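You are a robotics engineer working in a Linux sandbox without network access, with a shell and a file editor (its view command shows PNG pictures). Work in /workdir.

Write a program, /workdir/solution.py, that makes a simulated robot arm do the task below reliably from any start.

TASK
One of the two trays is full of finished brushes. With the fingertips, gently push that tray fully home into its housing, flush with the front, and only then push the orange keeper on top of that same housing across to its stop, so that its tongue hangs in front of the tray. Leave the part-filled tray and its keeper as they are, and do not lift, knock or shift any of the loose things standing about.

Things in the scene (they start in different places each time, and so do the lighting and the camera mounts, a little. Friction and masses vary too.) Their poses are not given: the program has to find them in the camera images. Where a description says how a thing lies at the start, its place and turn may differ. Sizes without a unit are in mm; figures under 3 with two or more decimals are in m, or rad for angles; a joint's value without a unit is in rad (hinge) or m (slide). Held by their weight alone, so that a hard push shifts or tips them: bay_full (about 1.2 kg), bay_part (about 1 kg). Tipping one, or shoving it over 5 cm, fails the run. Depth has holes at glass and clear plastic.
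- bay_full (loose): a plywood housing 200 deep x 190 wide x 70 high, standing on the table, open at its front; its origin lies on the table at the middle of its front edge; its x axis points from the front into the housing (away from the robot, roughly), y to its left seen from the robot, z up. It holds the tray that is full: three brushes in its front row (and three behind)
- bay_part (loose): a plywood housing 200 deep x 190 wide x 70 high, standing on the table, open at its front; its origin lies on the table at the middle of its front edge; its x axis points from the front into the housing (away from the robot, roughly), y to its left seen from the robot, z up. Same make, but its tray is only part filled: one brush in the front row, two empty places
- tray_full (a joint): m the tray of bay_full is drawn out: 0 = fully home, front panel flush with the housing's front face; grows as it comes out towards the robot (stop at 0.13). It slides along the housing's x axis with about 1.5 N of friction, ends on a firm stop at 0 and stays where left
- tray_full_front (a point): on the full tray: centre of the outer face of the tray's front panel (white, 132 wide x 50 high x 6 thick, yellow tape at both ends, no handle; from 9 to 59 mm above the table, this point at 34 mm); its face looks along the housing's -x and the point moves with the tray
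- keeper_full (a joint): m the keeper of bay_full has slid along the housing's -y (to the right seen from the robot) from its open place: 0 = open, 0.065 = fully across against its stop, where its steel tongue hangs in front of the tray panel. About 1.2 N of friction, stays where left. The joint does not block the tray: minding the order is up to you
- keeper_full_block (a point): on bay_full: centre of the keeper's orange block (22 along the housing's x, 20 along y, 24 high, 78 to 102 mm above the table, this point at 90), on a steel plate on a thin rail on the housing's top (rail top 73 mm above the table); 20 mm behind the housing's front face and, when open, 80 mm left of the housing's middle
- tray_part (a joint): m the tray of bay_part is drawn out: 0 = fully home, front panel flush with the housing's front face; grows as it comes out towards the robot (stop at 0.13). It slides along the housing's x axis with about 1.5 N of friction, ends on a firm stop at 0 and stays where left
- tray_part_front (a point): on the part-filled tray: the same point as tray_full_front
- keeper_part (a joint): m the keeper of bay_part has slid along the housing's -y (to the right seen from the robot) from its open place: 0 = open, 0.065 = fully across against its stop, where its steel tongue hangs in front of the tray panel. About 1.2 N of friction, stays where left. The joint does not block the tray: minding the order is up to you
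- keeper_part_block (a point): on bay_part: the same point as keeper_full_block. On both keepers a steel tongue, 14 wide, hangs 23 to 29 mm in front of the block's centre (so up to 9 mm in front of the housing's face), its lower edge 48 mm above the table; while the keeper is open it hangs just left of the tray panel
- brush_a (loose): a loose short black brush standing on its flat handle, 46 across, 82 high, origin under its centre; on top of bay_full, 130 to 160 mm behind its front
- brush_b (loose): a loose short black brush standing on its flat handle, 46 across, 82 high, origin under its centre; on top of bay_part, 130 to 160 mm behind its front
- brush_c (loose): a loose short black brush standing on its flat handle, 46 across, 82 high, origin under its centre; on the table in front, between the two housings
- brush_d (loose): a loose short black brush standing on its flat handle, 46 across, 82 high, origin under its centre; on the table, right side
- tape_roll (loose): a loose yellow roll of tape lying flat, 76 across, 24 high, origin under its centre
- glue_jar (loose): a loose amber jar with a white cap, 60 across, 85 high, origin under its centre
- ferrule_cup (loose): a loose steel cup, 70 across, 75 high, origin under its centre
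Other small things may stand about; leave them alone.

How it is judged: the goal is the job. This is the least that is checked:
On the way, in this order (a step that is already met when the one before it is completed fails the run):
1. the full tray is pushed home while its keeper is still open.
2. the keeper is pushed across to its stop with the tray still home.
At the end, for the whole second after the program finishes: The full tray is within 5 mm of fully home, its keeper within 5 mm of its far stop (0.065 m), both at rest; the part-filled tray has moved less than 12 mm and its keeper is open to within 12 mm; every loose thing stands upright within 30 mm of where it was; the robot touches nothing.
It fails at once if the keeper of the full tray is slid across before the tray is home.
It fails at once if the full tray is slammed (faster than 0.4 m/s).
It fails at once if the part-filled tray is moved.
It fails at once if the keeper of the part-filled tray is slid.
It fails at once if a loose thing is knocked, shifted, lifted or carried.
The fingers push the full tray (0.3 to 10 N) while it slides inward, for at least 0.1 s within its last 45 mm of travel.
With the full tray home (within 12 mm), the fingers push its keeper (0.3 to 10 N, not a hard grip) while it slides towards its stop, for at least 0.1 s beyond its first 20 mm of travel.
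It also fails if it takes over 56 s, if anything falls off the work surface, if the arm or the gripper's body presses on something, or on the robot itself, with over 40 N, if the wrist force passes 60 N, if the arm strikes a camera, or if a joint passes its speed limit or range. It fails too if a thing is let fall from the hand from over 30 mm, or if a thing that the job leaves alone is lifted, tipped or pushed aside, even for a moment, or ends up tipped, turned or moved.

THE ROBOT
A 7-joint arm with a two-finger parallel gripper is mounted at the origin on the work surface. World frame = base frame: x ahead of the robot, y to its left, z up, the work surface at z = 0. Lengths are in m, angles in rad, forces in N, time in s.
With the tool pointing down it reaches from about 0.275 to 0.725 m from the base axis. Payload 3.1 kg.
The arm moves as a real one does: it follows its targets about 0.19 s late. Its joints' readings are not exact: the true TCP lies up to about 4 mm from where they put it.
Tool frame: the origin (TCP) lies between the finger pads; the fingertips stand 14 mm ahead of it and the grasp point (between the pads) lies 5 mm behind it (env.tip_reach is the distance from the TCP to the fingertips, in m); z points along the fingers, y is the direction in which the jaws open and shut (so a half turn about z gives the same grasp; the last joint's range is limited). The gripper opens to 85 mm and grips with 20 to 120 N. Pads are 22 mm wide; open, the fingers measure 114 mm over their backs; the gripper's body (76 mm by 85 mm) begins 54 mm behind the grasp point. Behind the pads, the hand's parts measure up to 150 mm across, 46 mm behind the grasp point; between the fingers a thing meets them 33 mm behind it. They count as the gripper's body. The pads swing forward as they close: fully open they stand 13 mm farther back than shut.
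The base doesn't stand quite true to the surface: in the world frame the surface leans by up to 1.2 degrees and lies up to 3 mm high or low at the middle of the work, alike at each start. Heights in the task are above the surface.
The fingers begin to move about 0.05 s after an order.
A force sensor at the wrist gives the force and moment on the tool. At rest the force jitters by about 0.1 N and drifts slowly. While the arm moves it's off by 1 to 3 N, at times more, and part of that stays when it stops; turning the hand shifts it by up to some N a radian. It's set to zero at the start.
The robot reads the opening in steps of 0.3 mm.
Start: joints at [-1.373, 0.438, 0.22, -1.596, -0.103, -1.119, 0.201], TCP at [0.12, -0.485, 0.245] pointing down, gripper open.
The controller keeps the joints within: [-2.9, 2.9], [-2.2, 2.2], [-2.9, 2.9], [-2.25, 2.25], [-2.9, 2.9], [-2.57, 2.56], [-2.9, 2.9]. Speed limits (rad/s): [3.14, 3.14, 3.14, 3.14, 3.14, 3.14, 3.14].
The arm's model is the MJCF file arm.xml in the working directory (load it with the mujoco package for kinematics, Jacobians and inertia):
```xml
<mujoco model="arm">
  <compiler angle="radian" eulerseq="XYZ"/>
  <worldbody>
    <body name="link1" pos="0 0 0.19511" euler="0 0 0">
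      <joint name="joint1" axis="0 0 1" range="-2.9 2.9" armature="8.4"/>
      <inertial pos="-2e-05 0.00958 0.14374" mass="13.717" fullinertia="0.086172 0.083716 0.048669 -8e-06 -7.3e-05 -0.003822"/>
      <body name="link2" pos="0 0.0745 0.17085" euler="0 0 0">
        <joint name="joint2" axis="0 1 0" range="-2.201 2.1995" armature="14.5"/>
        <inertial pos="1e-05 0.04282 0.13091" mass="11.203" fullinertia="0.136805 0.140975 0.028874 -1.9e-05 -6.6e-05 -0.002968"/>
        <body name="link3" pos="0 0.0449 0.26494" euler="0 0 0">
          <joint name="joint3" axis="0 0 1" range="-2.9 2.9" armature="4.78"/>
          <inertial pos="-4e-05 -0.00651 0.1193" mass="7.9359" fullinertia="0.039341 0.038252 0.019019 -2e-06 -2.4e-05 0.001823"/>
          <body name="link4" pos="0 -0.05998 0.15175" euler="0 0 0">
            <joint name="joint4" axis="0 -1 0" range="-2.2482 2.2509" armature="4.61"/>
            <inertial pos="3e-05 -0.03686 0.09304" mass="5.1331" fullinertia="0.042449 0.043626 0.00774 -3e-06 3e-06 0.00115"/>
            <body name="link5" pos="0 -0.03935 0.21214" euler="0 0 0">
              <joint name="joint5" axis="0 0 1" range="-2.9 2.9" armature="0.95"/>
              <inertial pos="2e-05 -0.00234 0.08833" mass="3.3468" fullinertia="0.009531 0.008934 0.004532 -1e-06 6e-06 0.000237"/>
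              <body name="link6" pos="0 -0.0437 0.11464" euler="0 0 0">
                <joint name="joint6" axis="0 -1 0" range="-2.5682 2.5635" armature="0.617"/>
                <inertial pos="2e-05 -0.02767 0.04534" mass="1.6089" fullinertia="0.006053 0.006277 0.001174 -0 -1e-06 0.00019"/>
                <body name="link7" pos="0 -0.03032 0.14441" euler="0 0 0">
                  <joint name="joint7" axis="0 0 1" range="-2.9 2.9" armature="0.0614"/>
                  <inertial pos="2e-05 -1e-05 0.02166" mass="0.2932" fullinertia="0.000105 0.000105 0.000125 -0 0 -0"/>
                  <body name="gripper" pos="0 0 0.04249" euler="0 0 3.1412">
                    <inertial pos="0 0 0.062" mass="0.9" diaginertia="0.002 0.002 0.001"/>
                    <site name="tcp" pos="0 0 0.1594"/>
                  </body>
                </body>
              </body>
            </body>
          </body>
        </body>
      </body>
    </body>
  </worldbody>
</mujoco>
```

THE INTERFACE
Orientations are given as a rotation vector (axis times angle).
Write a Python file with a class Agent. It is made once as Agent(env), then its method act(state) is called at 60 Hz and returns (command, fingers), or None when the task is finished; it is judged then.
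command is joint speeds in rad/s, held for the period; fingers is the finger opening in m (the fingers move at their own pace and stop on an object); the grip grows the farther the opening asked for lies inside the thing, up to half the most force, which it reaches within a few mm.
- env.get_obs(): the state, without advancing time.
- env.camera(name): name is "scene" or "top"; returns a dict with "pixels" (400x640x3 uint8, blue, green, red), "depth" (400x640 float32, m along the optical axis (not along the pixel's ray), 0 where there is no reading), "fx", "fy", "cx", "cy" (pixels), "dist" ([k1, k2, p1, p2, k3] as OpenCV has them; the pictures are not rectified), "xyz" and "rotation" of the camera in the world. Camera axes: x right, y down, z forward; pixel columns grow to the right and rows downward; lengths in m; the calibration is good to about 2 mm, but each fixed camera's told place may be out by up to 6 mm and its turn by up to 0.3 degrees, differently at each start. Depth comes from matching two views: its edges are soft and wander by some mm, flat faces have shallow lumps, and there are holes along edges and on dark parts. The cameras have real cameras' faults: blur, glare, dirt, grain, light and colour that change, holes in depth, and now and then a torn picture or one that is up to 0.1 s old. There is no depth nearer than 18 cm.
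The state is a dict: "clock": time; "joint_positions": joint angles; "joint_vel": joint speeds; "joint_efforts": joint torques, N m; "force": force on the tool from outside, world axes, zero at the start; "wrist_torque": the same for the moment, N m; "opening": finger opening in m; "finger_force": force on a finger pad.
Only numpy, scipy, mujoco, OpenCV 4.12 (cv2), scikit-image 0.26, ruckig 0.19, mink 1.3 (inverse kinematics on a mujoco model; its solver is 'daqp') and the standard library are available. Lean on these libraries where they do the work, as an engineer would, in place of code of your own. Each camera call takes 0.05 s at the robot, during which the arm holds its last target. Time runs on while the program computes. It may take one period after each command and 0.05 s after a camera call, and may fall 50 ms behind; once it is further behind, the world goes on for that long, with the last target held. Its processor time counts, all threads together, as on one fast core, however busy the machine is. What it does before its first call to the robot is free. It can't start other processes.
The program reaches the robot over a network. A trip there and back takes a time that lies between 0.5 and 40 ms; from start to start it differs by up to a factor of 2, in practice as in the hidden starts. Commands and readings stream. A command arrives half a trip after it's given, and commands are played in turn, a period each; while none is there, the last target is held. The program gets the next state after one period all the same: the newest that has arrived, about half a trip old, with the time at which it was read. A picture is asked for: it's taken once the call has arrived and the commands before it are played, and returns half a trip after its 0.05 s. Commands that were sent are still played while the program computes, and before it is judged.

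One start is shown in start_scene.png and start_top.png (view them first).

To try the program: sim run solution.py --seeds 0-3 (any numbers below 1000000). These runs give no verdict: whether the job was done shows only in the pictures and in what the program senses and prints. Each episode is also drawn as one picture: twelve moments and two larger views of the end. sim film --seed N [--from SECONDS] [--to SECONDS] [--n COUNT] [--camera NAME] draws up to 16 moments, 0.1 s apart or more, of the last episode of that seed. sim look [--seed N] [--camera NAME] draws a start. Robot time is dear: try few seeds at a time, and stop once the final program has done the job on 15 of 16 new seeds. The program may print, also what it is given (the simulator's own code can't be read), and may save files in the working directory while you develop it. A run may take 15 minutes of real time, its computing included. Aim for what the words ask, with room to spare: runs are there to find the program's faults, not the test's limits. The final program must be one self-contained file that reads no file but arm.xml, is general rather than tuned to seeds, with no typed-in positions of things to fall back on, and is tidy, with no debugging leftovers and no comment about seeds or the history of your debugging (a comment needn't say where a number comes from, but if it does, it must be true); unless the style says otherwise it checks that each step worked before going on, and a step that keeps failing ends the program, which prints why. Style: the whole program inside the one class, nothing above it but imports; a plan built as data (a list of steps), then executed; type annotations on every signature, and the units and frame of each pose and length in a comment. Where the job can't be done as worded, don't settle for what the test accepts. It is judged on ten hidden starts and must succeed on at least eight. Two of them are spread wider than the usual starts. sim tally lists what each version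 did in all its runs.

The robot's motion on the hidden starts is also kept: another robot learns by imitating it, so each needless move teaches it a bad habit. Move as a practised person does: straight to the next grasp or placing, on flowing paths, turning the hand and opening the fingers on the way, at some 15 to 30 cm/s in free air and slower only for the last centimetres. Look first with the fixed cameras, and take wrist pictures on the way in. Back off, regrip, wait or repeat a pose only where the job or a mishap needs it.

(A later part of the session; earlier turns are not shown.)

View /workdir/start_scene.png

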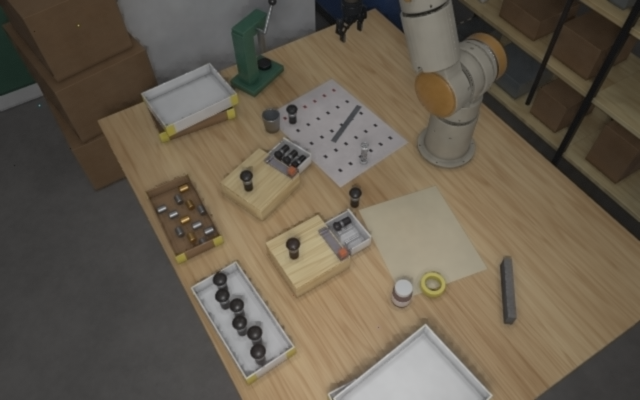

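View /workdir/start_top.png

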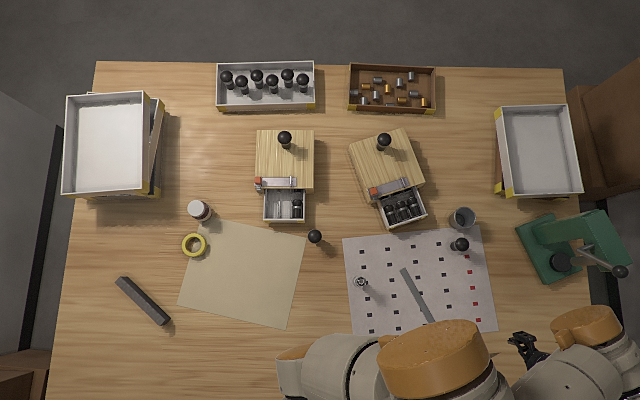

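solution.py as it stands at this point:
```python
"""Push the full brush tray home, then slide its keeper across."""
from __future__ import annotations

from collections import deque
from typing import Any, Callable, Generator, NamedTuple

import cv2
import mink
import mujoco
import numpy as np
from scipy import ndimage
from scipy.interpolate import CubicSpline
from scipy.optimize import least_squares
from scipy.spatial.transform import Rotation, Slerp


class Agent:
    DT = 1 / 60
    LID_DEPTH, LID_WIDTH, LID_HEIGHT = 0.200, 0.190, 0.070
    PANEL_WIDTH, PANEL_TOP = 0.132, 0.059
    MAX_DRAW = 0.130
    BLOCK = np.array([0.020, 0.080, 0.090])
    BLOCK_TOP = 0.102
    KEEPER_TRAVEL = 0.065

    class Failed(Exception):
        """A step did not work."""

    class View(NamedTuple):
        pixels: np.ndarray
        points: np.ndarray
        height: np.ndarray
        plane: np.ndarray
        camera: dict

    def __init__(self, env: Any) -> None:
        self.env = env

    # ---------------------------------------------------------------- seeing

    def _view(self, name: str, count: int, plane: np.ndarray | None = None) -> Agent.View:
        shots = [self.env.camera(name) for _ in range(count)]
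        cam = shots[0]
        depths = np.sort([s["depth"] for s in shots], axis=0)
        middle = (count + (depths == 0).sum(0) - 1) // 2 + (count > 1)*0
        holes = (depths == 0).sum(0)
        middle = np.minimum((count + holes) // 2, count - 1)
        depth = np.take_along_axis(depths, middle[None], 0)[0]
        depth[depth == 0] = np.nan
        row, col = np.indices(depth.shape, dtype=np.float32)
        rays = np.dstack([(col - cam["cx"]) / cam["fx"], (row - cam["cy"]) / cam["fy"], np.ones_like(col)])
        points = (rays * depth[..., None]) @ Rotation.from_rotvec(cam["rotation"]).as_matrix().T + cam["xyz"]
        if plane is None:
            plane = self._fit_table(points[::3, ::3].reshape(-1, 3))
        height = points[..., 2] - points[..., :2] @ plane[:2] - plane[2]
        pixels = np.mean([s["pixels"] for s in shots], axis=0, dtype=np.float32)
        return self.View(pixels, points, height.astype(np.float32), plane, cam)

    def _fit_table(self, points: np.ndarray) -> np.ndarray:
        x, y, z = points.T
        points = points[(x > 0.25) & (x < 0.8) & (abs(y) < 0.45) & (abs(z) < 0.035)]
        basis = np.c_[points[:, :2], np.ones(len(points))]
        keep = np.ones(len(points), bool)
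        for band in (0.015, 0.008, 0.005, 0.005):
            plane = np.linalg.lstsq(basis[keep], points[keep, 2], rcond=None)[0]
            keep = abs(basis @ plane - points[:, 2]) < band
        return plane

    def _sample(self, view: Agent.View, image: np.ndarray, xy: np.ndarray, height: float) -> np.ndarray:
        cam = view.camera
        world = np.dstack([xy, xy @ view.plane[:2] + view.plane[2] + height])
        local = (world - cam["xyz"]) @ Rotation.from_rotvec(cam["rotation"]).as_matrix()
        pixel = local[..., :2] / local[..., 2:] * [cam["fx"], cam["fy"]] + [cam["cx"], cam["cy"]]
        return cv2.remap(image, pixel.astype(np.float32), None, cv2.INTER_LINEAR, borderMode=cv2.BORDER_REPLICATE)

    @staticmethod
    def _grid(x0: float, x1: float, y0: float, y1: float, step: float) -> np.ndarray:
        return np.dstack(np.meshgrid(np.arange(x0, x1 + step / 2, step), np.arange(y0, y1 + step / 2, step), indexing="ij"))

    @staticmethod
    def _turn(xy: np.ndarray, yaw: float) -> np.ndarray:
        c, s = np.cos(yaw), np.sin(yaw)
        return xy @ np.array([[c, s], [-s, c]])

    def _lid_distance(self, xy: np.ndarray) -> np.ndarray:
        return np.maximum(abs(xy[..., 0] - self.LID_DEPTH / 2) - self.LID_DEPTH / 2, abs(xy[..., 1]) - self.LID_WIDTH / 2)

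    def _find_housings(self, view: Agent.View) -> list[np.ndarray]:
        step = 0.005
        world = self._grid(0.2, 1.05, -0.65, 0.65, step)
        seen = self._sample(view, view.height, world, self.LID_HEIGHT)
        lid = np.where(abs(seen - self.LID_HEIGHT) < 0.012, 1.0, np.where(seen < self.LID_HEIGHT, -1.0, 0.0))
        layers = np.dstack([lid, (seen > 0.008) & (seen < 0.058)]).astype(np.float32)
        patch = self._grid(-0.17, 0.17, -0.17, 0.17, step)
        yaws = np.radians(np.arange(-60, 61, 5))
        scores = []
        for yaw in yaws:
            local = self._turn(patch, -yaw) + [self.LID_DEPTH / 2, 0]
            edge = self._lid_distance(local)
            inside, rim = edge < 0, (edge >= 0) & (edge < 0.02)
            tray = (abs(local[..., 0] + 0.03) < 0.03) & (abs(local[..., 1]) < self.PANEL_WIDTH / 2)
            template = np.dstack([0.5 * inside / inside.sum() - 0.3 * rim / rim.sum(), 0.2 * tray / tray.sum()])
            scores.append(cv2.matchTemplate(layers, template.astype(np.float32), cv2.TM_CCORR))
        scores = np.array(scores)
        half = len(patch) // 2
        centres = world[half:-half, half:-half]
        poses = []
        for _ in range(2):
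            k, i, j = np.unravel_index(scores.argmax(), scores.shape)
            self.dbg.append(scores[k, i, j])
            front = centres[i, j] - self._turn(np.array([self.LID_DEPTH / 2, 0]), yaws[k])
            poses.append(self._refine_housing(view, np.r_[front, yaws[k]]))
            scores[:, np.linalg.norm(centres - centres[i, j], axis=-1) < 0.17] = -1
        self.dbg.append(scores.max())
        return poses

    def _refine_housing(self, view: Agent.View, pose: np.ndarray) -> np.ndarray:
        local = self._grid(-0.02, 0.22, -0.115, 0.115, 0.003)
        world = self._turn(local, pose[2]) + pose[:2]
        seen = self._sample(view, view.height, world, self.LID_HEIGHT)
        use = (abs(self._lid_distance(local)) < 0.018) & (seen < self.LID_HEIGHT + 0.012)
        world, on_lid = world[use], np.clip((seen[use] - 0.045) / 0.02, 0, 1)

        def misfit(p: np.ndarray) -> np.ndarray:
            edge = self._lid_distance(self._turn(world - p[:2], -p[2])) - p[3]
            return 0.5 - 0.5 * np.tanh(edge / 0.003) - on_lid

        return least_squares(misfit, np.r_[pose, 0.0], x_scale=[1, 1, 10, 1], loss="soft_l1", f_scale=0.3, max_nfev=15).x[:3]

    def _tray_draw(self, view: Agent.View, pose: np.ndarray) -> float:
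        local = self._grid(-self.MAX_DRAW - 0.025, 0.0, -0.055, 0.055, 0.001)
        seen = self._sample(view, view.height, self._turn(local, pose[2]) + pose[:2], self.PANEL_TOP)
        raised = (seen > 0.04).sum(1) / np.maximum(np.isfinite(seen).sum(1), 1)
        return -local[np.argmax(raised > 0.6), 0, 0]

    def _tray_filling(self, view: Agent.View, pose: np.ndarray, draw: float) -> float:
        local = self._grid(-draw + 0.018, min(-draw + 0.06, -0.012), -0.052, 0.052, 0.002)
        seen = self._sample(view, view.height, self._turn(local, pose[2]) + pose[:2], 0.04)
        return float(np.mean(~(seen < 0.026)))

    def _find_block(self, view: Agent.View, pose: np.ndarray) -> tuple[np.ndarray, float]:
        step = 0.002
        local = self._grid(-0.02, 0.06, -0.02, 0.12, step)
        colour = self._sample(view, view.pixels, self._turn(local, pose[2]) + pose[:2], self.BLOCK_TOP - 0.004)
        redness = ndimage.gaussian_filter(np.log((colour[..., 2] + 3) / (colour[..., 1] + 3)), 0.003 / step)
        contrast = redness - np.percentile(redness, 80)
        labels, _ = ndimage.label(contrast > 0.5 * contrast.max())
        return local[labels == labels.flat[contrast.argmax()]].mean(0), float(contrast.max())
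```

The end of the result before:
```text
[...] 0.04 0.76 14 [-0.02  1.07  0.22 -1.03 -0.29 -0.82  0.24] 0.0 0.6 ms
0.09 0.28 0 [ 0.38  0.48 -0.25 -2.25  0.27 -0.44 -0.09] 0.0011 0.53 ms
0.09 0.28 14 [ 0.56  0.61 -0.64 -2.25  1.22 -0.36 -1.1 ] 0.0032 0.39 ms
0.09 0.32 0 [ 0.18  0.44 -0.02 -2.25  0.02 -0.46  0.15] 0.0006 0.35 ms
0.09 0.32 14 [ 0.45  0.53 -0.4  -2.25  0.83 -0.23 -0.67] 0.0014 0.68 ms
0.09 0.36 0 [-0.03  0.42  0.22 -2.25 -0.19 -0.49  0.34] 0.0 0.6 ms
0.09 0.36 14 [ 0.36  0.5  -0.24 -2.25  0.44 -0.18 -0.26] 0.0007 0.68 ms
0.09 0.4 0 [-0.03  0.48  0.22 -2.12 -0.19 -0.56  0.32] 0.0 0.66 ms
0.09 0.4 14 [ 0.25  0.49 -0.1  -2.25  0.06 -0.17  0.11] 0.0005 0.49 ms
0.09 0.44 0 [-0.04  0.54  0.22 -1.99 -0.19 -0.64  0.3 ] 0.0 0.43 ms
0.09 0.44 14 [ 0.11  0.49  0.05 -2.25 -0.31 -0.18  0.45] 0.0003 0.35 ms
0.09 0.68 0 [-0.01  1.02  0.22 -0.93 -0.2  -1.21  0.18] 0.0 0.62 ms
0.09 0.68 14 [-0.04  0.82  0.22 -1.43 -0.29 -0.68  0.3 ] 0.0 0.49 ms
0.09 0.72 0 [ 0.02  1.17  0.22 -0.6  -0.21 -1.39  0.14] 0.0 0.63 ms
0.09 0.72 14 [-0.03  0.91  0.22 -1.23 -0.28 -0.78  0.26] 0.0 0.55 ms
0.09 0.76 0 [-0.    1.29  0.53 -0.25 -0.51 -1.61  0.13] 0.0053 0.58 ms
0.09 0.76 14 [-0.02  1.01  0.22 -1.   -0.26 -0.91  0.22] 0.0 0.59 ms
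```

```bash
cd /workdir; cat > solution.py <<'E'
"""Push the full brush tray home, then slide its keeper across."""
from __future__ import annotations

from collections import deque
from typing import Any, Callable, Iterator, NamedTuple

import cv2
import mink
import mujoco
import numpy as np
from scipy import ndimage
from scipy.interpolate import BSpline
from scipy.optimize import least_squares
from scipy.spatial.transform import Rotation


class Agent:
    """Finds the full tray in the fixed cameras and makes two pushes with the shut fingers.

    Units are m, rad, s and N. Frames:
      world    the robot's base frame.
      housing  origin on the table at the middle of the front edge, x inward, y left, z up.
    A housing pose is (x, y, yaw) in the world. A hand pose is (x, y, z, yaw, lean): the middle
    of the fingertips in the world, the heading of the hand, and how far the fingers point
    along that heading from straight down.
    """

    DT = 1 / 60  # s, control period

    # The housing and the hand, m.
    LID_DEPTH, LID_WIDTH, LID_HEIGHT = 0.200, 0.190, 0.070
    PANEL_WIDTH, PANEL_TOP = 0.132, 0.059
    MAX_DRAW = 0.130
    BLOCK_X, BLOCK_Y, BLOCK_TOP = 0.020, 0.080, 0.102  # open keeper block, housing frame
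    BLOCK_WIDTH = 0.020
    KEEPER_TRAVEL = 0.065
    TIP_HALF_WIDTH, TIP_HALF_THICKNESS = 0.011, 0.008  # shut fingertips, along tool x and y

    # Fingertip heights above the table, m.
    TRAY_PUSH_Z, KEEPER_PUSH_Z, TRAVEL_Z = 0.040, 0.088, 0.190

    # Fingertip speeds, m/s, and acceleration, m/s^2.
    FREE_SPEED, PUSH_SPEED, CREEP_SPEED = 0.30, 0.06, 0.012
    ACCELERATION = 0.6

    DOUBT = 0.012  # m, how far a stop may lie from where the cameras put it
    STOP_FORCE = 3.0  # N above the sliding force
    LAG = 0.19  # s, how late the arm follows its targets

    class Failed(Exception):
        """A step cannot be done; the message says why."""

    class View(NamedTuple):
        pixels: np.ndarray  # blue, green, red
        height: np.ndarray  # m above the table per pixel, NaN where there is no depth
        plane: np.ndarray  # the table in the world as this camera sees it: z = a x + b y + c, m
        camera: dict  # calibration

    def __init__(self, env: Any) -> None:
        self.env = env
        model = mujoco.MjModel.from_xml_path("arm.xml")
        self.target = mink.Configuration(model)
        self.actual = mink.Configuration(model)
        self.hand_task = mink.FrameTask("tcp", "site", position_cost=1.0, orientation_cost=0.3)
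        self.elbow_task = mink.PostureTask(model, cost=[0, 0, 0.02, 0, 0.003, 0, 0], gain=0.02)
        self.limits = [
            mink.ConfigurationLimit(model, min_distance_from_limits=0.02),
            mink.VelocityLimit(model, {model.joint(i).name: 1.5 for i in range(model.njnt)}),
        ]
        self.commands = self._execute()

    def act(self, state: dict) -> tuple[np.ndarray, float] | None:
        self.state = state
        speeds = next(self.commands, None)
        return None if speeds is None else (speeds, 0.0)

    def _execute(self) -> Iterator[np.ndarray]:
        q = self.state["joint_positions"]
        self.target.update(q)
        self.elbow_task.set_target(q)
        self.hand = self._hand_pose(self.target)
        self._survey()
        pose = lambda x, y, z: self._over_housing(x, y, z)
        front = -self.draw - self.TIP_HALF_WIDTH
        z = self.TRAY_PUSH_Z
        above = pose(front - 0.04, 0, self.TRAVEL_Z)
        way = [self._swing(above), above, pose(front - 0.035, 0, z + 0.04), pose(front - 0.03, 0, z), pose(front - 0.01, 0, z), pose(front + 0.02, 0, z)]
        yield from self._push(way, pose(-self.TIP_HALF_WIDTH, 0, z), np.r_[self._turn(np.array([1.0, 0]), self.housing[2]), 0], self.draw)
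        side = self.BLOCK_Y + self.BLOCK_WIDTH / 2 + self.TIP_HALF_THICKNESS
        z = self.KEEPER_PUSH_Z
        x = self.BLOCK_X
        way = [pose(-0.035, 0, 0.05), pose(-0.03, 0.02, 0.135), pose(x, side + 0.025, 0.145), pose(x, side + 0.03, z), pose(x, side + 0.01, z), pose(x, side - 0.015, z)]
        yield from self._push(way, pose(x, side - self.KEEPER_TRAVEL, z), np.r_[self._turn(np.array([0, -1.0]), self.housing[2]), 0], self.KEEPER_TRAVEL)
        y = side - self.KEEPER_TRAVEL
        for p in self._timed([pose(x, y + 0.015, z + 0.005), pose(x - 0.01, y + 0.015, z + 0.04), pose(x - 0.04, y + 0.015, z + 0.08)], lambda left: np.full_like(left, self.FREE_SPEED)):
            yield self._track(p)
        for _ in range(20):
            yield self._track(self.hand)
        print(self._find_block(self._view("scene", 1, self.scene.plane), self.housing), self._find_block(self.scene, self.housing))

    def _survey(self) -> None:
        top, self.scene = self._view("top", 3), self._view("scene", 2)
        poses = self._find_housings(top)
        draws = [self._tray_draw(top, p) for p in poses]
        fillings = [self._tray_filling(top, p, d) for p, d in zip(poses, draws)]
        full = int(np.argmax(fillings))
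        self.housing, self.draw = poses[full], draws[full]
        self.table = (top.plane + self.scene.plane) / 2
        block, contrast = self._find_block(self.scene, self.housing)
        self.housing[:2] += 0.4 * self._turn(block - [self.BLOCK_X, self.BLOCK_Y], self.housing[2])
        print(self.housing, self.draw, fillings, block)

    def _push(self, way, stop, direction, stroke) -> Iterator[np.ndarray]:
        beyond = stop + np.r_[direction * 0.02, 0, 0]
        limit = lambda left: np.select([left < 0.02 + self.DOUBT, left < 0.02 + stroke + 0.01], [self.CREEP_SPEED, self.PUSH_SPEED], self.FREE_SPEED)
        base = None
        for p in self._timed([*way, stop, beyond], limit):
            yield self._track(p)
            self.actual.update(self.state["joint_positions"])
            at = (self._hand_pose(self.actual) - stop)[:3] @ direction
            f = -self.state["force"] @ direction
            self.probe = (at, (p - stop)[:3] @ direction, f)
            if base is None and at > -0.012 and np.linalg.norm((p - stop)[:3]) < 0.02:
                base = f
            if base is not None and f > base + self.STOP_FORCE:
                print("stop", at, base, self.state["clock"])
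                break
        for _ in range(30):
            yield self._track(self.hand)
            self.actual.update(self.state["joint_positions"])
            self.probe = ((self._hand_pose(self.actual) - stop)[:3] @ direction, (p - stop)[:3] @ direction, -self.state["force"] @ direction)

    # ---------------------------------------------------------------- moving

    def _over_housing(self, x: float, y: float, z: float) -> np.ndarray:
        xy = self._turn(np.array([x, y]), self.housing[2]) + self.housing[:2]
        lean = np.interp(np.linalg.norm(xy), [0.30, 0.40, 0.56, 0.70, 0.80], np.radians([-14, 0, 12, 12, 24]))
        return np.r_[xy, xy @ self.table[:2] + self.table[2] + z, self.housing[2], lean]

    def _swing(self, goal: np.ndarray) -> np.ndarray:
        middle = (self.hand + goal) / 2
        radius = (np.linalg.norm(self.hand[:2]) + np.linalg.norm(goal[:2])) / 2
        middle[:2] *= radius / np.linalg.norm(middle[:2])
        return middle

    def _timed(self, way: list[np.ndarray], limit: Callable[[np.ndarray], np.ndarray]) -> np.ndarray:
        points = np.array([self.hand, *way])
        knots = np.r_[0, 0, 0, np.linspace(0, 1, len(points) - 2), 1, 1, 1]
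        curve = BSpline(knots, points, 3)
        u = np.linspace(0, 1, 1500)
        first, second = curve(u, 1)[:, :3], curve(u, 2)[:, :3]
        curvature = np.linalg.norm(np.cross(first, second), axis=1) / np.linalg.norm(first, axis=1) ** 3
        along = np.r_[0, np.cumsum(np.linalg.norm(np.diff(curve(u)[:, :3], axis=0), axis=1))]
        squared = np.minimum(limit(along[-1] - along) ** 2, self.ACCELERATION / np.maximum(curvature, 1e-6))
        squared[[0, -1]] = 0
        ramp = 2 * self.ACCELERATION * along
        squared = np.minimum.accumulate(squared - ramp) + ramp
        squared = np.minimum.accumulate((squared + ramp)[::-1])[::-1] - ramp
        speed = np.sqrt(np.maximum(squared, 0))
        times = np.r_[0, np.cumsum(2 * np.diff(along) / (speed[1:] + speed[:-1]))]
        return curve(np.interp(np.arange(self.DT, times[-1] + self.DT, self.DT), times, u))

    def _track(self, hand: np.ndarray) -> np.ndarray:
        self.hand = hand
        turn = Rotation.from_euler("ZYX", [hand[3], -hand[4], np.pi]).as_matrix()
        tcp = hand[:3] - self.env.tip_reach * turn[:, 2]
        self.hand_task.set_target(mink.SE3.from_rotation_and_translation(mink.SO3.from_matrix(turn), tcp))
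        speeds = mink.solve_ik(self.target, [self.hand_task, self.elbow_task], self.DT, "daqp", damping=1e-4, limits=self.limits)
        self.target.integrate_inplace(speeds, self.DT)
        return speeds

    def _hand_pose(self, arm: mink.Configuration) -> np.ndarray:
        tcp = arm.get_transform_frame_to_world("tcp", "site")
        turn = tcp.rotation().as_matrix()
        yaw, pitch, _ = Rotation.from_matrix(turn).as_euler("ZYX")
        return np.r_[tcp.translation() + self.env.tip_reach * turn[:, 2], yaw, -pitch]

    # ---------------------------------------------------------------- seeing

    def _view(self, name: str, count: int, plane: np.ndarray | None = None) -> Agent.View:
        shots = [self.env.camera(name) for _ in range(count)]
        cam = shots[0]
        depths = np.sort([s["depth"] for s in shots], axis=0)
        middle = np.minimum((count + (depths == 0).sum(0)) // 2, count - 1)
        depth = np.take_along_axis(depths, middle[None], 0)[0]
        depth[depth == 0] = np.nan
        row, col = np.indices(depth.shape, dtype=np.float32)
        rays = np.dstack([(col - cam["cx"]) / cam["fx"], (row - cam["cy"]) / cam["fy"], np.ones_like(col)])
        points = (rays * depth[..., None]) @ Rotation.from_rotvec(cam["rotation"]).as_matrix().T + cam["xyz"]
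        if plane is None:
            plane = self._fit_table(points[::3, ::3].reshape(-1, 3))
        height = points[..., 2] - points[..., :2] @ plane[:2] - plane[2]
        pixels = np.mean([s["pixels"] for s in shots], axis=0, dtype=np.float32)
        return self.View(pixels, height.astype(np.float32), plane, cam)

E
python - <<'E'
old='''    def _fit_table(self, points: np.ndarray) -> np.ndarray:
        x, y, z = points.T
        points = points[(x > 0.25) & (x < 0.8) & (abs(y) < 0.45) & (abs(z) < 0.035)]
        basis = np.c_[points[:, :2], np.ones(len(points))]
        keep = np.ones(len(points), bool)
        for band in (0.015, 0.008, 0.005, 0.005):
            plane = np.linalg.lstsq(basis[keep], points[keep, 2], rcond=None)[0]
            keep = abs(basis @ plane - points[:, 2]) < band
        return plane

    def _sample(self, view: Agent.View, image: np.ndarray, xy: np.ndarray, height: float) -> np.ndarray:
        cam = view.camera
        world = np.dstack([xy, xy @ view.plane[:2] + view.plane[2] + height])
        local = (world - cam["xyz"]) @ Rotation.from_rotvec(cam["rotation"]).as_matrix()
        pixel = local[..., :2] / local[..., 2:] * [cam["fx"], cam["fy"]] + [cam["cx"], cam["cy"]]
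        return cv2.remap(image, pixel.astype(np.float32), None, cv2.INTER_LINEAR, borderMode=cv2.BORDER_REPLICATE)

    @staticmethod
    def _grid(x0: float, x1: float, y0: float, y1: float, step: float) -> np.ndarray:
        return np.dstack(np.meshgrid(np.arange(x0, x1 + step / 2, step), np.arange(y0, y1 + step / 2, step), indexing="ij"))

    @staticmethod
    def _turn(xy: np.ndarray, yaw: float) -> np.ndarray:
        c, s = np.cos(yaw), np.sin(yaw)
        return xy @ np.array([[c, s], [-s, c]])

    def _lid_distance(self, xy: np.ndarray) -> np.ndarray:
        return np.maximum(abs(xy[..., 0] - self.LID_DEPTH / 2) - self.LID_DEPTH / 2, abs(xy[..., 1]) - self.LID_WIDTH / 2)

    def _find_housings(self, view: Agent.View) -> list[np.ndarray]:
        step = 0.008
        world = self._grid(0.25, 1.05, -0.62, 0.62, step)
        seen = self._sample(view, view.height, world, self.LID_HEIGHT)
        lid = np.where(abs(seen - self.LID_HEIGHT) < 0.012, 1.0, np.where(seen < self.LID_HEIGHT, -1.0, 0.0))
        layers = np.dstack([lid, (seen > 0.008) & (seen < 0.058)]).astype(np.float32)
        patch = self._grid(-0.168, 0.168, -0.168, 0.168, step)
        yaws = np.radians(np.arange(-60, 61, 5))
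        scores = []
        for yaw in yaws:
            local = self._turn(patch, -yaw) + [self.LID_DEPTH / 2, 0]
            edge = self._lid_distance(local)
            inside, rim = edge < 0, (edge >= 0) & (edge < 0.02)
            tray = (abs(local[..., 0] + 0.03) < 0.03) & (abs(local[..., 1]) < self.PANEL_WIDTH / 2)
            template = np.dstack([0.5 * inside / inside.sum() - 0.3 * rim / rim.sum(), 0.2 * tray / tray.sum()])
            scores.append(cv2.matchTemplate(layers, template.astype(np.float32), cv2.TM_CCORR))
        scores = np.array(scores)
        half = len(patch) // 2
        centres = world[half:-half, half:-half]
        poses = []
        for _ in range(2):
            k, i, j = np.unravel_index(scores.argmax(), scores.shape)
            front = centres[i, j] - self._turn(np.array([self.LID_DEPTH / 2, 0]), yaws[k])
            poses.append(self._refine_housing(view, np.r_[front, yaws[k]]))
            scores[:, np.linalg.norm(centres - centres[i, j], axis=-1) < 0.17] = -1
        return poses

    def _refine_housing(self, view: Agent.View, pose: np.ndarray) -> np.ndarray:
        local = self._grid(-0.02, 0.22, -0.115, 0.115, 0.003)
        world = self._turn(local, pose[2]) + pose[:2]
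        seen = self._sample(view, view.height, world, self.LID_HEIGHT)
        use = (abs(self._lid_distance(local)) < 0.018) & (seen < self.LID_HEIGHT + 0.012)
        world, on_lid = world[use], np.clip((seen[use] - 0.045) / 0.02, 0, 1)

        def misfit(p: np.ndarray) -> np.ndarray:
            edge = self._lid_distance(self._turn(world - p[:2], -p[2])) - p[3]
            return 0.5 - 0.5 * np.tanh(edge / 0.003) - on_lid

        return least_squares(misfit, np.r_[pose, 0.0], x_scale=[1, 1, 10, 1], loss="soft_l1", f_scale=0.3, max_nfev=15).x[:3]

    def _tray_draw(self, view: Agent.View, pose: np.ndarray) -> float:
        local = self._grid(-self.MAX_DRAW - 0.025, 0.0, -0.055, 0.055, 0.001)
        seen = self._sample(view, view.height, self._turn(local, pose[2]) + pose[:2], self.PANEL_TOP)
        raised = (seen > 0.04).sum(1) / np.maximum(np.isfinite(seen).sum(1), 1)
        return -local[np.argmax(raised > 0.6), 0, 0]

    def _tray_filling(self, view: Agent.View, pose: np.ndarray, draw: float) -> float:
        local = self._grid(-draw + 0.018, min(-draw + 0.06, -0.012), -0.052, 0.052, 0.002)
        seen = self._sample(view, view.height, self._turn(local, pose[2]) + pose[:2], 0.04)
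        return float(np.mean(~(seen < 0.026)))

    def _find_block(self, view: Agent.View, pose: np.ndarray) -> tuple[np.ndarray, float]:
        step = 0.002
        local = self._grid(-0.02, 0.06, -0.02, 0.12, step)
        colour = self._sample(view, view.pixels, self._turn(local, pose[2]) + pose[:2], self.BLOCK_TOP - 0.004)
        redness = ndimage.gaussian_filter(np.log((colour[..., 2] + 3) / (colour[..., 1] + 3)), 0.003 / step)
        contrast = redness - np.percentile(redness, 80)
        labels, _ = ndimage.label(contrast > 0.5 * contrast.max())
        return local[labels == labels.flat[contrast.argmax()]].mean(0), float(contrast.max())
'''
open('solution.py','a').write(old)
E
cat > dev/tail.py <<'E'


_Base = Agent
class Agent(_Base):
    def __init__(self, env):
        import types
        self.shots = []
        def camera(n):
            c = env.camera(n); self.shots.append((n, self.state['clock'], c)); return c
        super().__init__(types.SimpleNamespace(camera=camera, tip_reach=env.tip_reach, get_obs=env.get_obs))
        self.log = []; self.probe = (np.nan,) * 3
    def act(self, s):
        self.probe = (np.nan,) * 3
        r = super().act(s)
        self.log.append((s, self.target.q.copy(), self.hand.copy(), self.probe))
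        if r is None:
            import pickle, time
            for n in ('top', 'scene'): self.env.camera(n)
            name = f'/workdir/data/r{time.time():.3f}.pkl'
            pickle.dump(dict(log=self.log, shots=self.shots, housing=getattr(self,'housing',None), table=getattr(self,'table',None)), open(name, 'wb')); print(name)
        return r
E
cat solution.py dev/tail.py > dev/logged.py; sim run dev/logged.py --seeds 0-2
```

```text
seed 0: ran (16.0 s, 0.46 s of it while the program computed)
  peaks (forces smoothed over 0.04 s; joint_speed as a share of its limit): {'wrist_N': 6.74, 'joint_speed': 0.26}
  printed:
    [ 0.52070507  0.21602969 -0.20342664] 0.08699999999999994 [0.8216123499142367, 0.23241852487135506] [0.00849315 0.08291781]
    stop 0.003821365980568954 2.1988193501367066 6.9583
    (array([ 0.015792, -0.002656]), 0.12603841722011566) (array([0.01298592, 0.08169014]), 0.2087552845478058)
    /workdir/data/r1799215254.256.pkl
seed 1: ran (16.18 s, 0.42 s of it while the program computed)
  peaks (forces smoothed over 0.04 s; joint_speed as a share of its limit): {'wrist_N': 3.77, 'joint_speed': 0.21}
  printed:
    [ 0.51665131 -0.10778739  0.2515656 ] 0.06899999999999992 [0.7745283018867924, 0.2881646655231561] [0.03381333 0.07454667]
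    (array([0.04683951, 0.04120988]), 0.24946816265583038) (array([0.02824   , 0.07694667]), 0.31189578771591187)
    /workdir/data/r1799215256.614.pkl
seed 2: ran (16.13 s, 0.38 s of it while the program computed)
  peaks (forces smoothed over 0.04 s; joint_speed as a share of its limit): {'wrist_N': 4.85, 'joint_speed': 0.21}
  printed:
    [0.61611691 0.14444334 0.14367625] 0.09199999999999994 [0.24271012006861065, 0.7607204116638079] [0.00225366 0.07912195]
    stop 0.009204396526969732 1.6969005930924757 7.075
    (array([ 0.027936, -0.000176]), 0.19631677865982056) (array([0.00953535, 0.07984848]), 0.15724952518939972)
    /workdir/data/r1799215254.244.pkl
seed 0 drawn, picture: /workdir/pics/film_11_0.png
seed 1 drawn, picture: /workdir/pics/film_11_1.png
seed 2 drawn, picture: /workdir/pics/film_11_2.png
3 run
```

```bash
cd /workdir; python -c "import matplotlib; print(matplotlib.__version__)"; cat > dev/plot.py <<'E'
import pickle,sys,glob,numpy as np,cv2
def panel(t,ys,lo,hi,step,name,W=1500,H=260):
    im=np.full((H,W,3),255,'u1');X=lambda t_:(t_/t[-1]*(W-1));Y=lambda y:(hi-y)/(hi-lo)*H
    for g in np.arange(lo,hi,step): cv2.line(im,(0,int(Y(g))),(W,int(Y(g))),(220,)*3);cv2.putText(im,f'{g:g}',(0,int(Y(g))),0,.4,(0,0,0))
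    for g in range(int(t[-1])+1): cv2.line(im,(int(X(g)),0),(int(X(g)),H),(220,)*3);cv2.putText(im,str(g),(int(X(g)),H-3),0,.4,(0,0,0))
    for y,c in zip(ys,[(0,0,255),(0,150,0),(255,0,0),(0,0,0),(200,0,200),(0,180,180),(120,120,120)]):
        for i in range(len(t)-1):
            if np.isfinite(y[i:i+2]).all(): cv2.line(im,(int(X(t[i])),int(Y(y[i]))),(int(X(t[i+1])),int(Y(y[i+1]))),c)
    cv2.putText(im,name,(60,15),0,.5,(0,0,0));return im
if __name__=='__main__':
  out=[]
  for f in sys.argv[1:]:
    d=pickle.load(open(f,'rb'));L=d['log'];t=np.array([l[0]['clock'] for l in L]);F=np.array([l[0]['force'] for l in L]);P=np.array([l[3] for l in L])
    c,s=np.cos(d['housing'][2]),np.sin(d['housing'][2]);Fh=-F@np.array([[c,s,0],[s,-c,0],[0,0,1]]).T
    out+=[panel(t,Fh.T,-3,9,1,f),panel(t,P[:,:2].T*1e3,-40,30,10,'at, cmd',H=200)]
  cv2.imwrite('dev/plot.png',np.vstack(out))
E
python dev/plot.py data/r1799215254.256.pkl data/r1799215256.614.pkl data/r1799215254.244.pkl
```

View /workdir/dev/plot.png

View /workdir/pics/film_11_1.png

```text
Traceback (most recent call last):
  File "<string>", line 1, in <module>
    import matplotlib; print(matplotlib.__version__)
    ^^^^^^^^^^^^^^^^^
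ModuleNotFoundError: No module named 'matplotlib'
```

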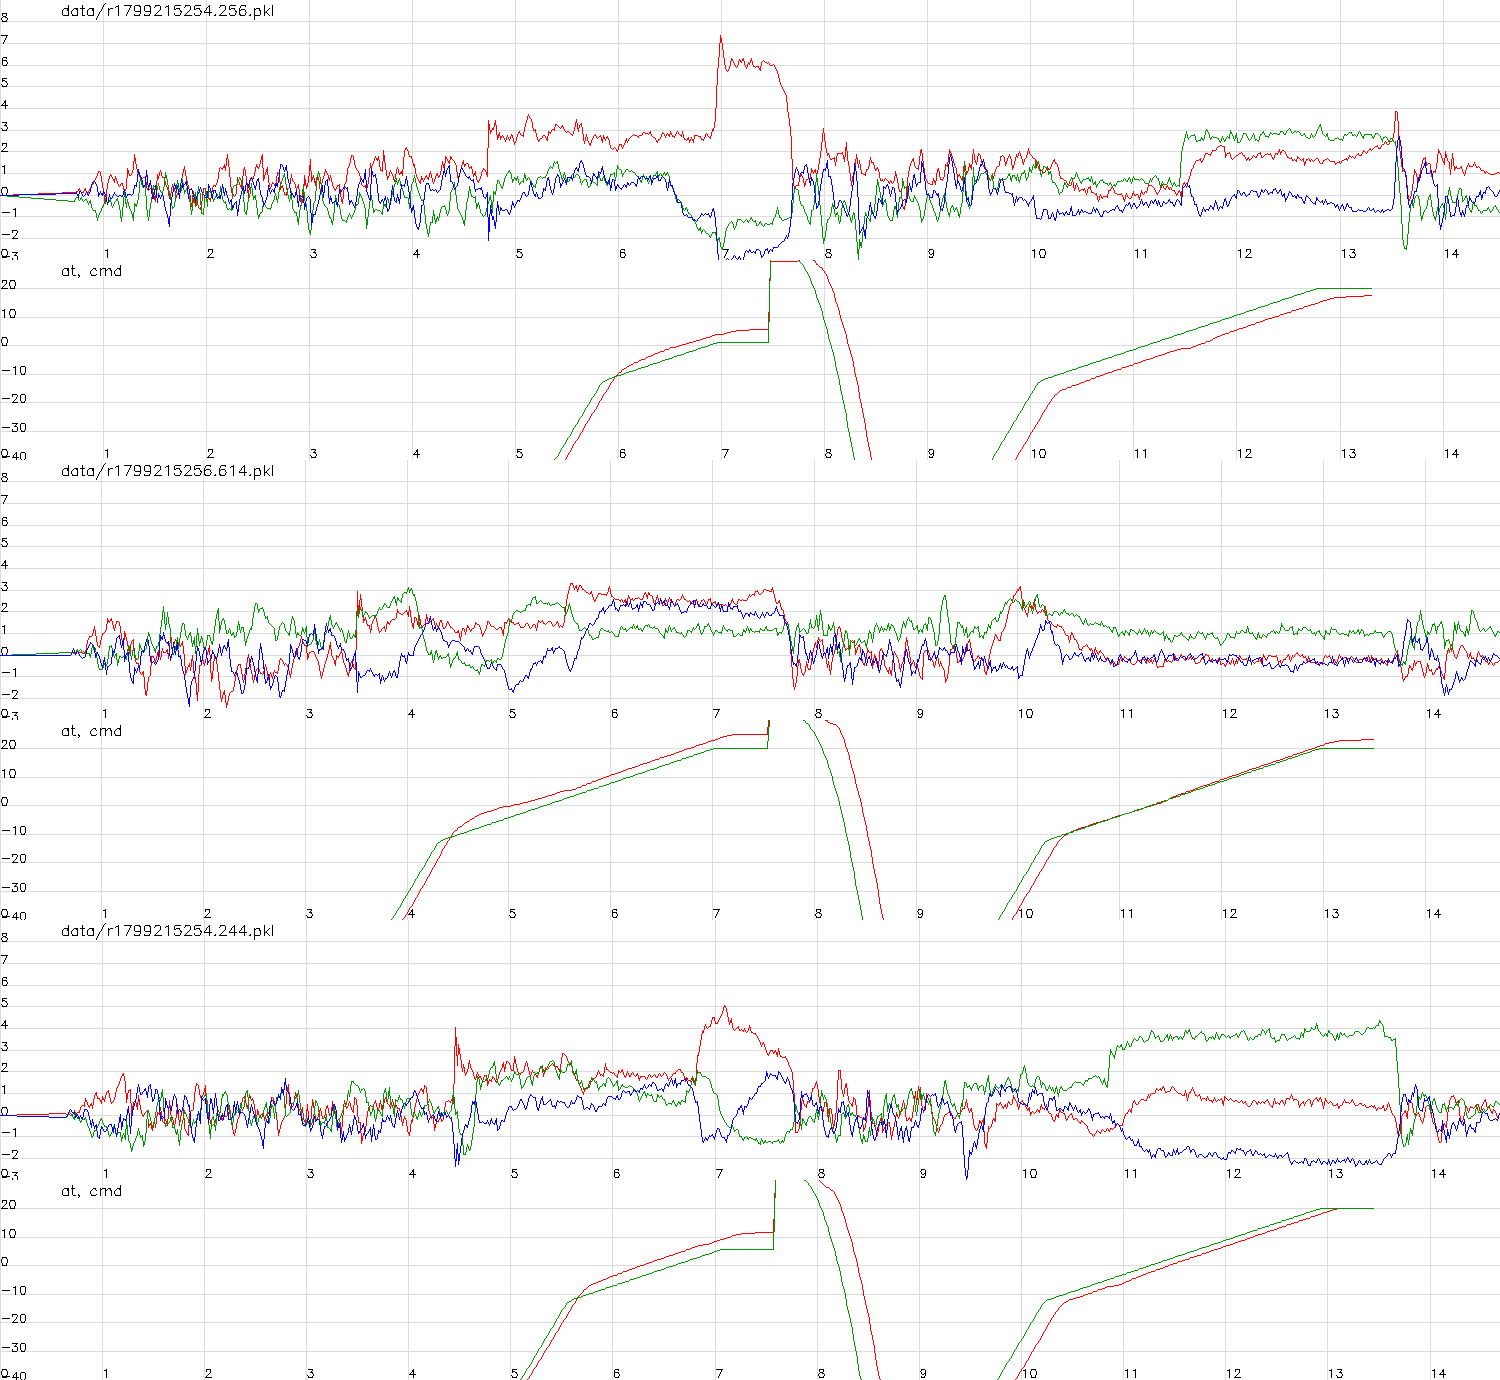

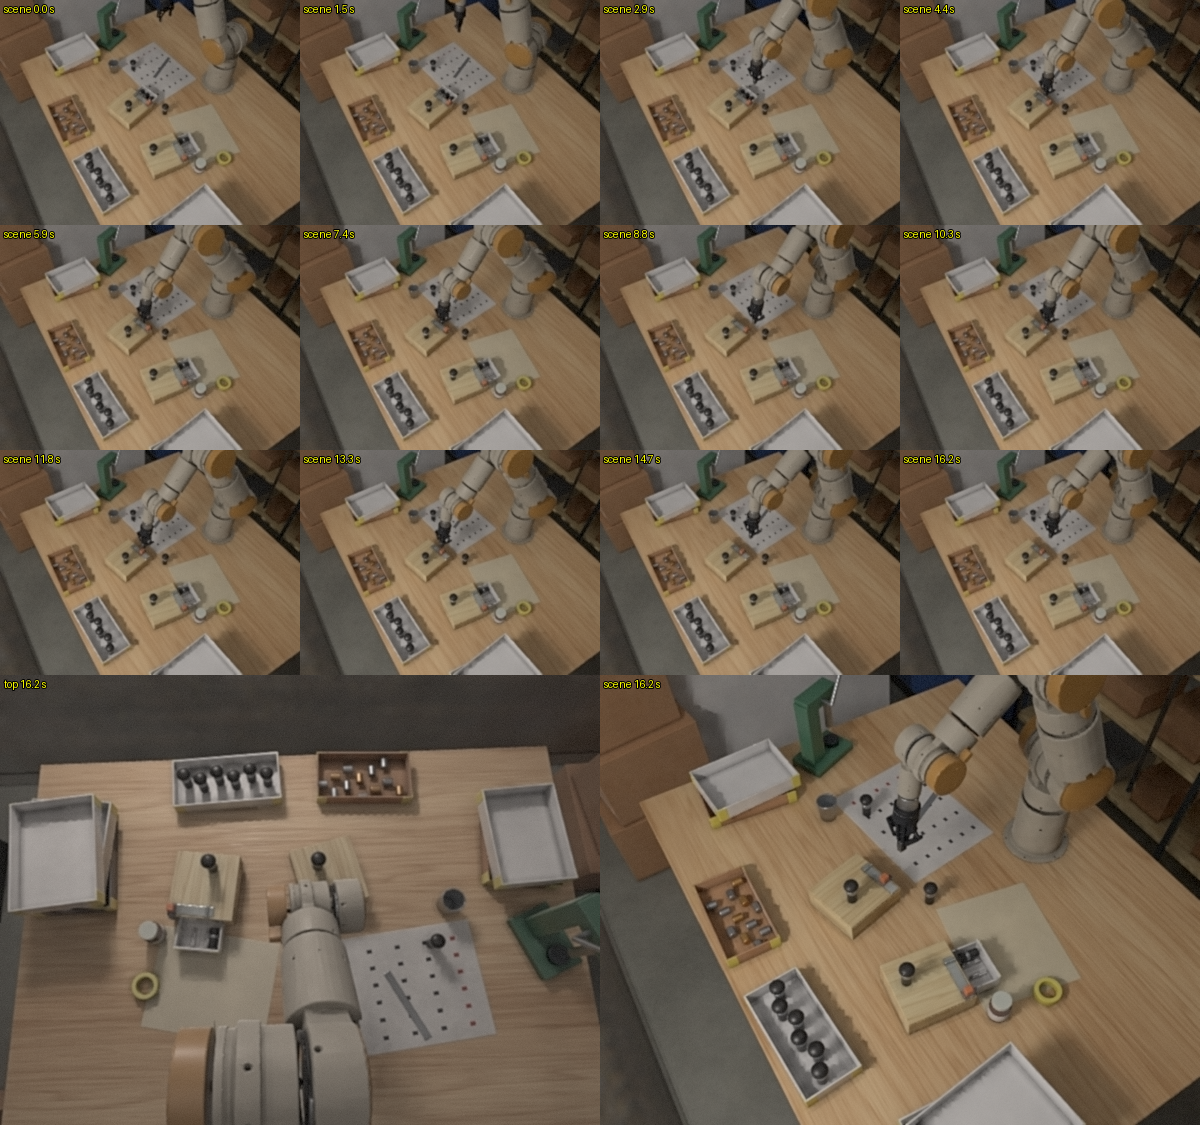

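```bash
cd /workdir; cat > dev/servo.py <<'E'
import sys;sys.path[:0]=['.','dev']
from plot import *
from solution import Agent
import types
a=Agent(types.SimpleNamespace(tip_reach=.014))
def fk(q): a.actual.update(q);return a._hand_pose(a.actual)
out=[]
for f in sys.argv[1:]:
    d=pickle.load(open(f,'rb'));L=d['log'];t=np.array([l[0]['clock'] for l in L]);Q=np.array([l[0]['joint_positions'] for l in L]);C=np.array([l[1] for l in L])
    print(t[:8],Q[:3].round(4),Q[5].round(4))
    V=np.gradient(C,axis=0)
    for k in range(9,17):
        e=Q[20+k:]-C[20:-k];print(k,e.std(0).round(4),e.mean(0).round(4))
    k=13
    out+=[panel(t[k:],(Q[k:]-C[:-k]).T*1e3,-15,15,5,'joint err')]
    X=np.array([fk(q) for q in Q]);Y=np.array([l[2] for l in L])
    out+=[panel(t[k:],(X[k:]-Y[:-k])[:,:3].T*1e3,-15,15,5,'tip err')]
cv2.imwrite('dev/plot.png',np.vstack(out))
E
python dev/servo.py data/r1799215254.256.pkl data/r1799215256.614.pkl data/r1799215254.244.pkl
```

View /workdir/dev/plot.png

```text
[0.     0.725  0.7417 0.7583 0.775  0.7917 0.8083 0.825 ] [[-1.3728  0.4453  0.2206 -1.6016 -0.1017 -1.1194  0.2013]
 [-1.3729  0.4453  0.2204 -1.6016 -0.1017 -1.1193  0.2013]
 [-1.3729  0.4453  0.2205 -1.6016 -0.1017 -1.1193  0.2013]] [-1.3729  0.4452  0.2204 -1.6016 -0.1018 -1.1193  0.2013]
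9 [0.012  0.0097 0.0031 0.0098 0.0065 0.0085 0.0076] [-0.0061 -0.0095 -0.0012  0.0052  0.0001 -0.0011 -0.0032]
10 [0.0075 0.0073 0.0024 0.0069 0.0047 0.0058 0.0049] [-0.0038 -0.0093 -0.0012  0.0051 -0.0002 -0.0008 -0.002 ]
11 [0.0034 0.005  0.0018 0.0045 0.0032 0.0037 0.0026] [-0.0015 -0.0091 -0.0012  0.0051 -0.0006 -0.0004 -0.0009]
12 [0.0028 0.0032 0.0014 0.0035 0.0023 0.0036 0.0021] [ 0.0008 -0.0089 -0.0012  0.0051 -0.001  -0.0001  0.0003]
13 [0.0069 0.003  0.0013 0.005  0.0028 0.0056 0.0042] [ 0.003  -0.0087 -0.0012  0.0051 -0.0014  0.0003  0.0015]
14 [0.0113 0.0046 0.0015 0.0075 0.0041 0.0083 0.0068] [ 0.0053 -0.0085 -0.0012  0.0051 -0.0017  0.0006  0.0027]
15 [0.0159 0.0068 0.002  0.0104 0.0058 0.0112 0.0095] [ 0.0076 -0.0083 -0.0012  0.0051 -0.0021  0.0009  0.0039]
16 [0.0204 0.0092 0.0027 0.0134 0.0076 0.0141 0.0122] [ 0.0098 -0.0081 -0.0012  0.0051 -0.0025  0.0012  0.005 ]
[0.     0.6917 0.7083 0.725  0.7417 0.7583 0.775  0.7917] [[-1.3728  0.4453  0.2205 -1.6016 -0.1017 -1.1193  0.2013]
 [-1.3729  0.4453  0.2204 -1.6016 -0.1018 -1.1193  0.2013]
 [-1.3729  0.4453  0.2204 -1.6016 -0.1017 -1.1193  0.2013]] [-1.3729  0.4452  0.2205 -1.6016 -0.1018 -1.1193  0.2013]
9 [0.0093 0.0084 0.0026 0.0052 0.004  0.0085 0.0076] [-0.0035 -0.0084 -0.001   0.0064 -0.0011 -0.0014  0.001 ]
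10 [0.0062 0.0061 0.0023 0.0036 0.003  0.0059 0.0053] [-0.0021 -0.0084 -0.001   0.0061 -0.001  -0.001   0.0005]
11 [0.0034 0.004  0.002  0.0023 0.0023 0.004  0.0035] [-0.0008 -0.0084 -0.001   0.0059 -0.001  -0.0006  0.0001]
12 [0.0027 0.0026 0.0018 0.0019 0.0019 0.0038 0.003 ] [ 0.0006 -0.0084 -0.001   0.0057 -0.001  -0.0002 -0.0003]
13 [0.0051 0.0031 0.0017 0.0029 0.0022 0.0055 0.0043] [ 0.0019 -0.0084 -0.001   0.0054 -0.001   0.0002 -0.0008]
14 [0.0082 0.005  0.0017 0.0043 0.003  0.008  0.0064] [ 0.0032 -0.0084 -0.001   0.0052 -0.001   0.0006 -0.0012]
15 [0.0115 0.0072 0.0018 0.006  0.0039 0.0108 0.0087] [ 0.0045 -0.0084 -0.001   0.005  -0.001   0.001  -0.0016]
16 [0.0148 0.0096 0.002  0.0076 0.005  0.0136 0.0111] [ 0.0059 -0.0083 -0.001   0.0048 -0.0009  0.0014 -0.002 ]
[0.     0.6417 0.6583 0.675  0.6917 0.7083 0.725  0.7417] [[-1.3728  0.4453  0.2205 -1.6016 -0.1017 -1.1193  0.2013]
 [-1.3729  0.4452  0.2205 -1.6016 -0.1018 -1.1193  0.2013]
 [-1.3729  0.4452  0.2204 -1.6016 -0.1018 -1.1193  0.2013]] [-1.3729  0.4453  0.2204 -1.6016 -0.1017 -1.1193  0.2013]
9 [0.0104 0.0087 0.0032 0.0079 0.0052 0.0087 0.0046] [-0.005  -0.0095 -0.0012  0.0053 -0.0003 -0.001  -0.0011]
10 [0.0065 0.0065 0.0026 0.0057 0.0038 0.0062 0.0032] [-0.003  -0.0093 -0.0012  0.0054 -0.0005 -0.0006 -0.0007]
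11 [0.0028 0.0044 0.0021 0.0037 0.0026 0.0041 0.002 ] [-0.0011 -0.009  -0.0012  0.0055 -0.0007 -0.0002 -0.0004]
12 [0.0024 0.003  0.0017 0.0029 0.002  0.0034 0.0018] [ 0.0009 -0.0087 -0.0013  0.0056 -0.0009  0.0001 -0.    ]
13 [0.006  0.0033 0.0014 0.0039 0.0024 0.0047 0.0027] [ 0.0029 -0.0085 -0.0013  0.0057 -0.0011  0.0005  0.0003]
14 [0.0099 0.005  0.0014 0.0058 0.0036 0.007  0.0041] [ 0.0048 -0.0082 -0.0013  0.0059 -0.0013  0.0009  0.0007]
15 [0.0139 0.0071 0.0017 0.0081 0.0049 0.0096 0.0056] [ 0.0068 -0.0079 -0.0013  0.006  -0.0015  0.0012  0.001 ]
16 [0.0179 0.0094 0.0021 0.0104 0.0064 0.0122 0.0072] [ 0.0087 -0.0077 -0.0013  0.0062 -0.0018  0.0016  0.0014]
```

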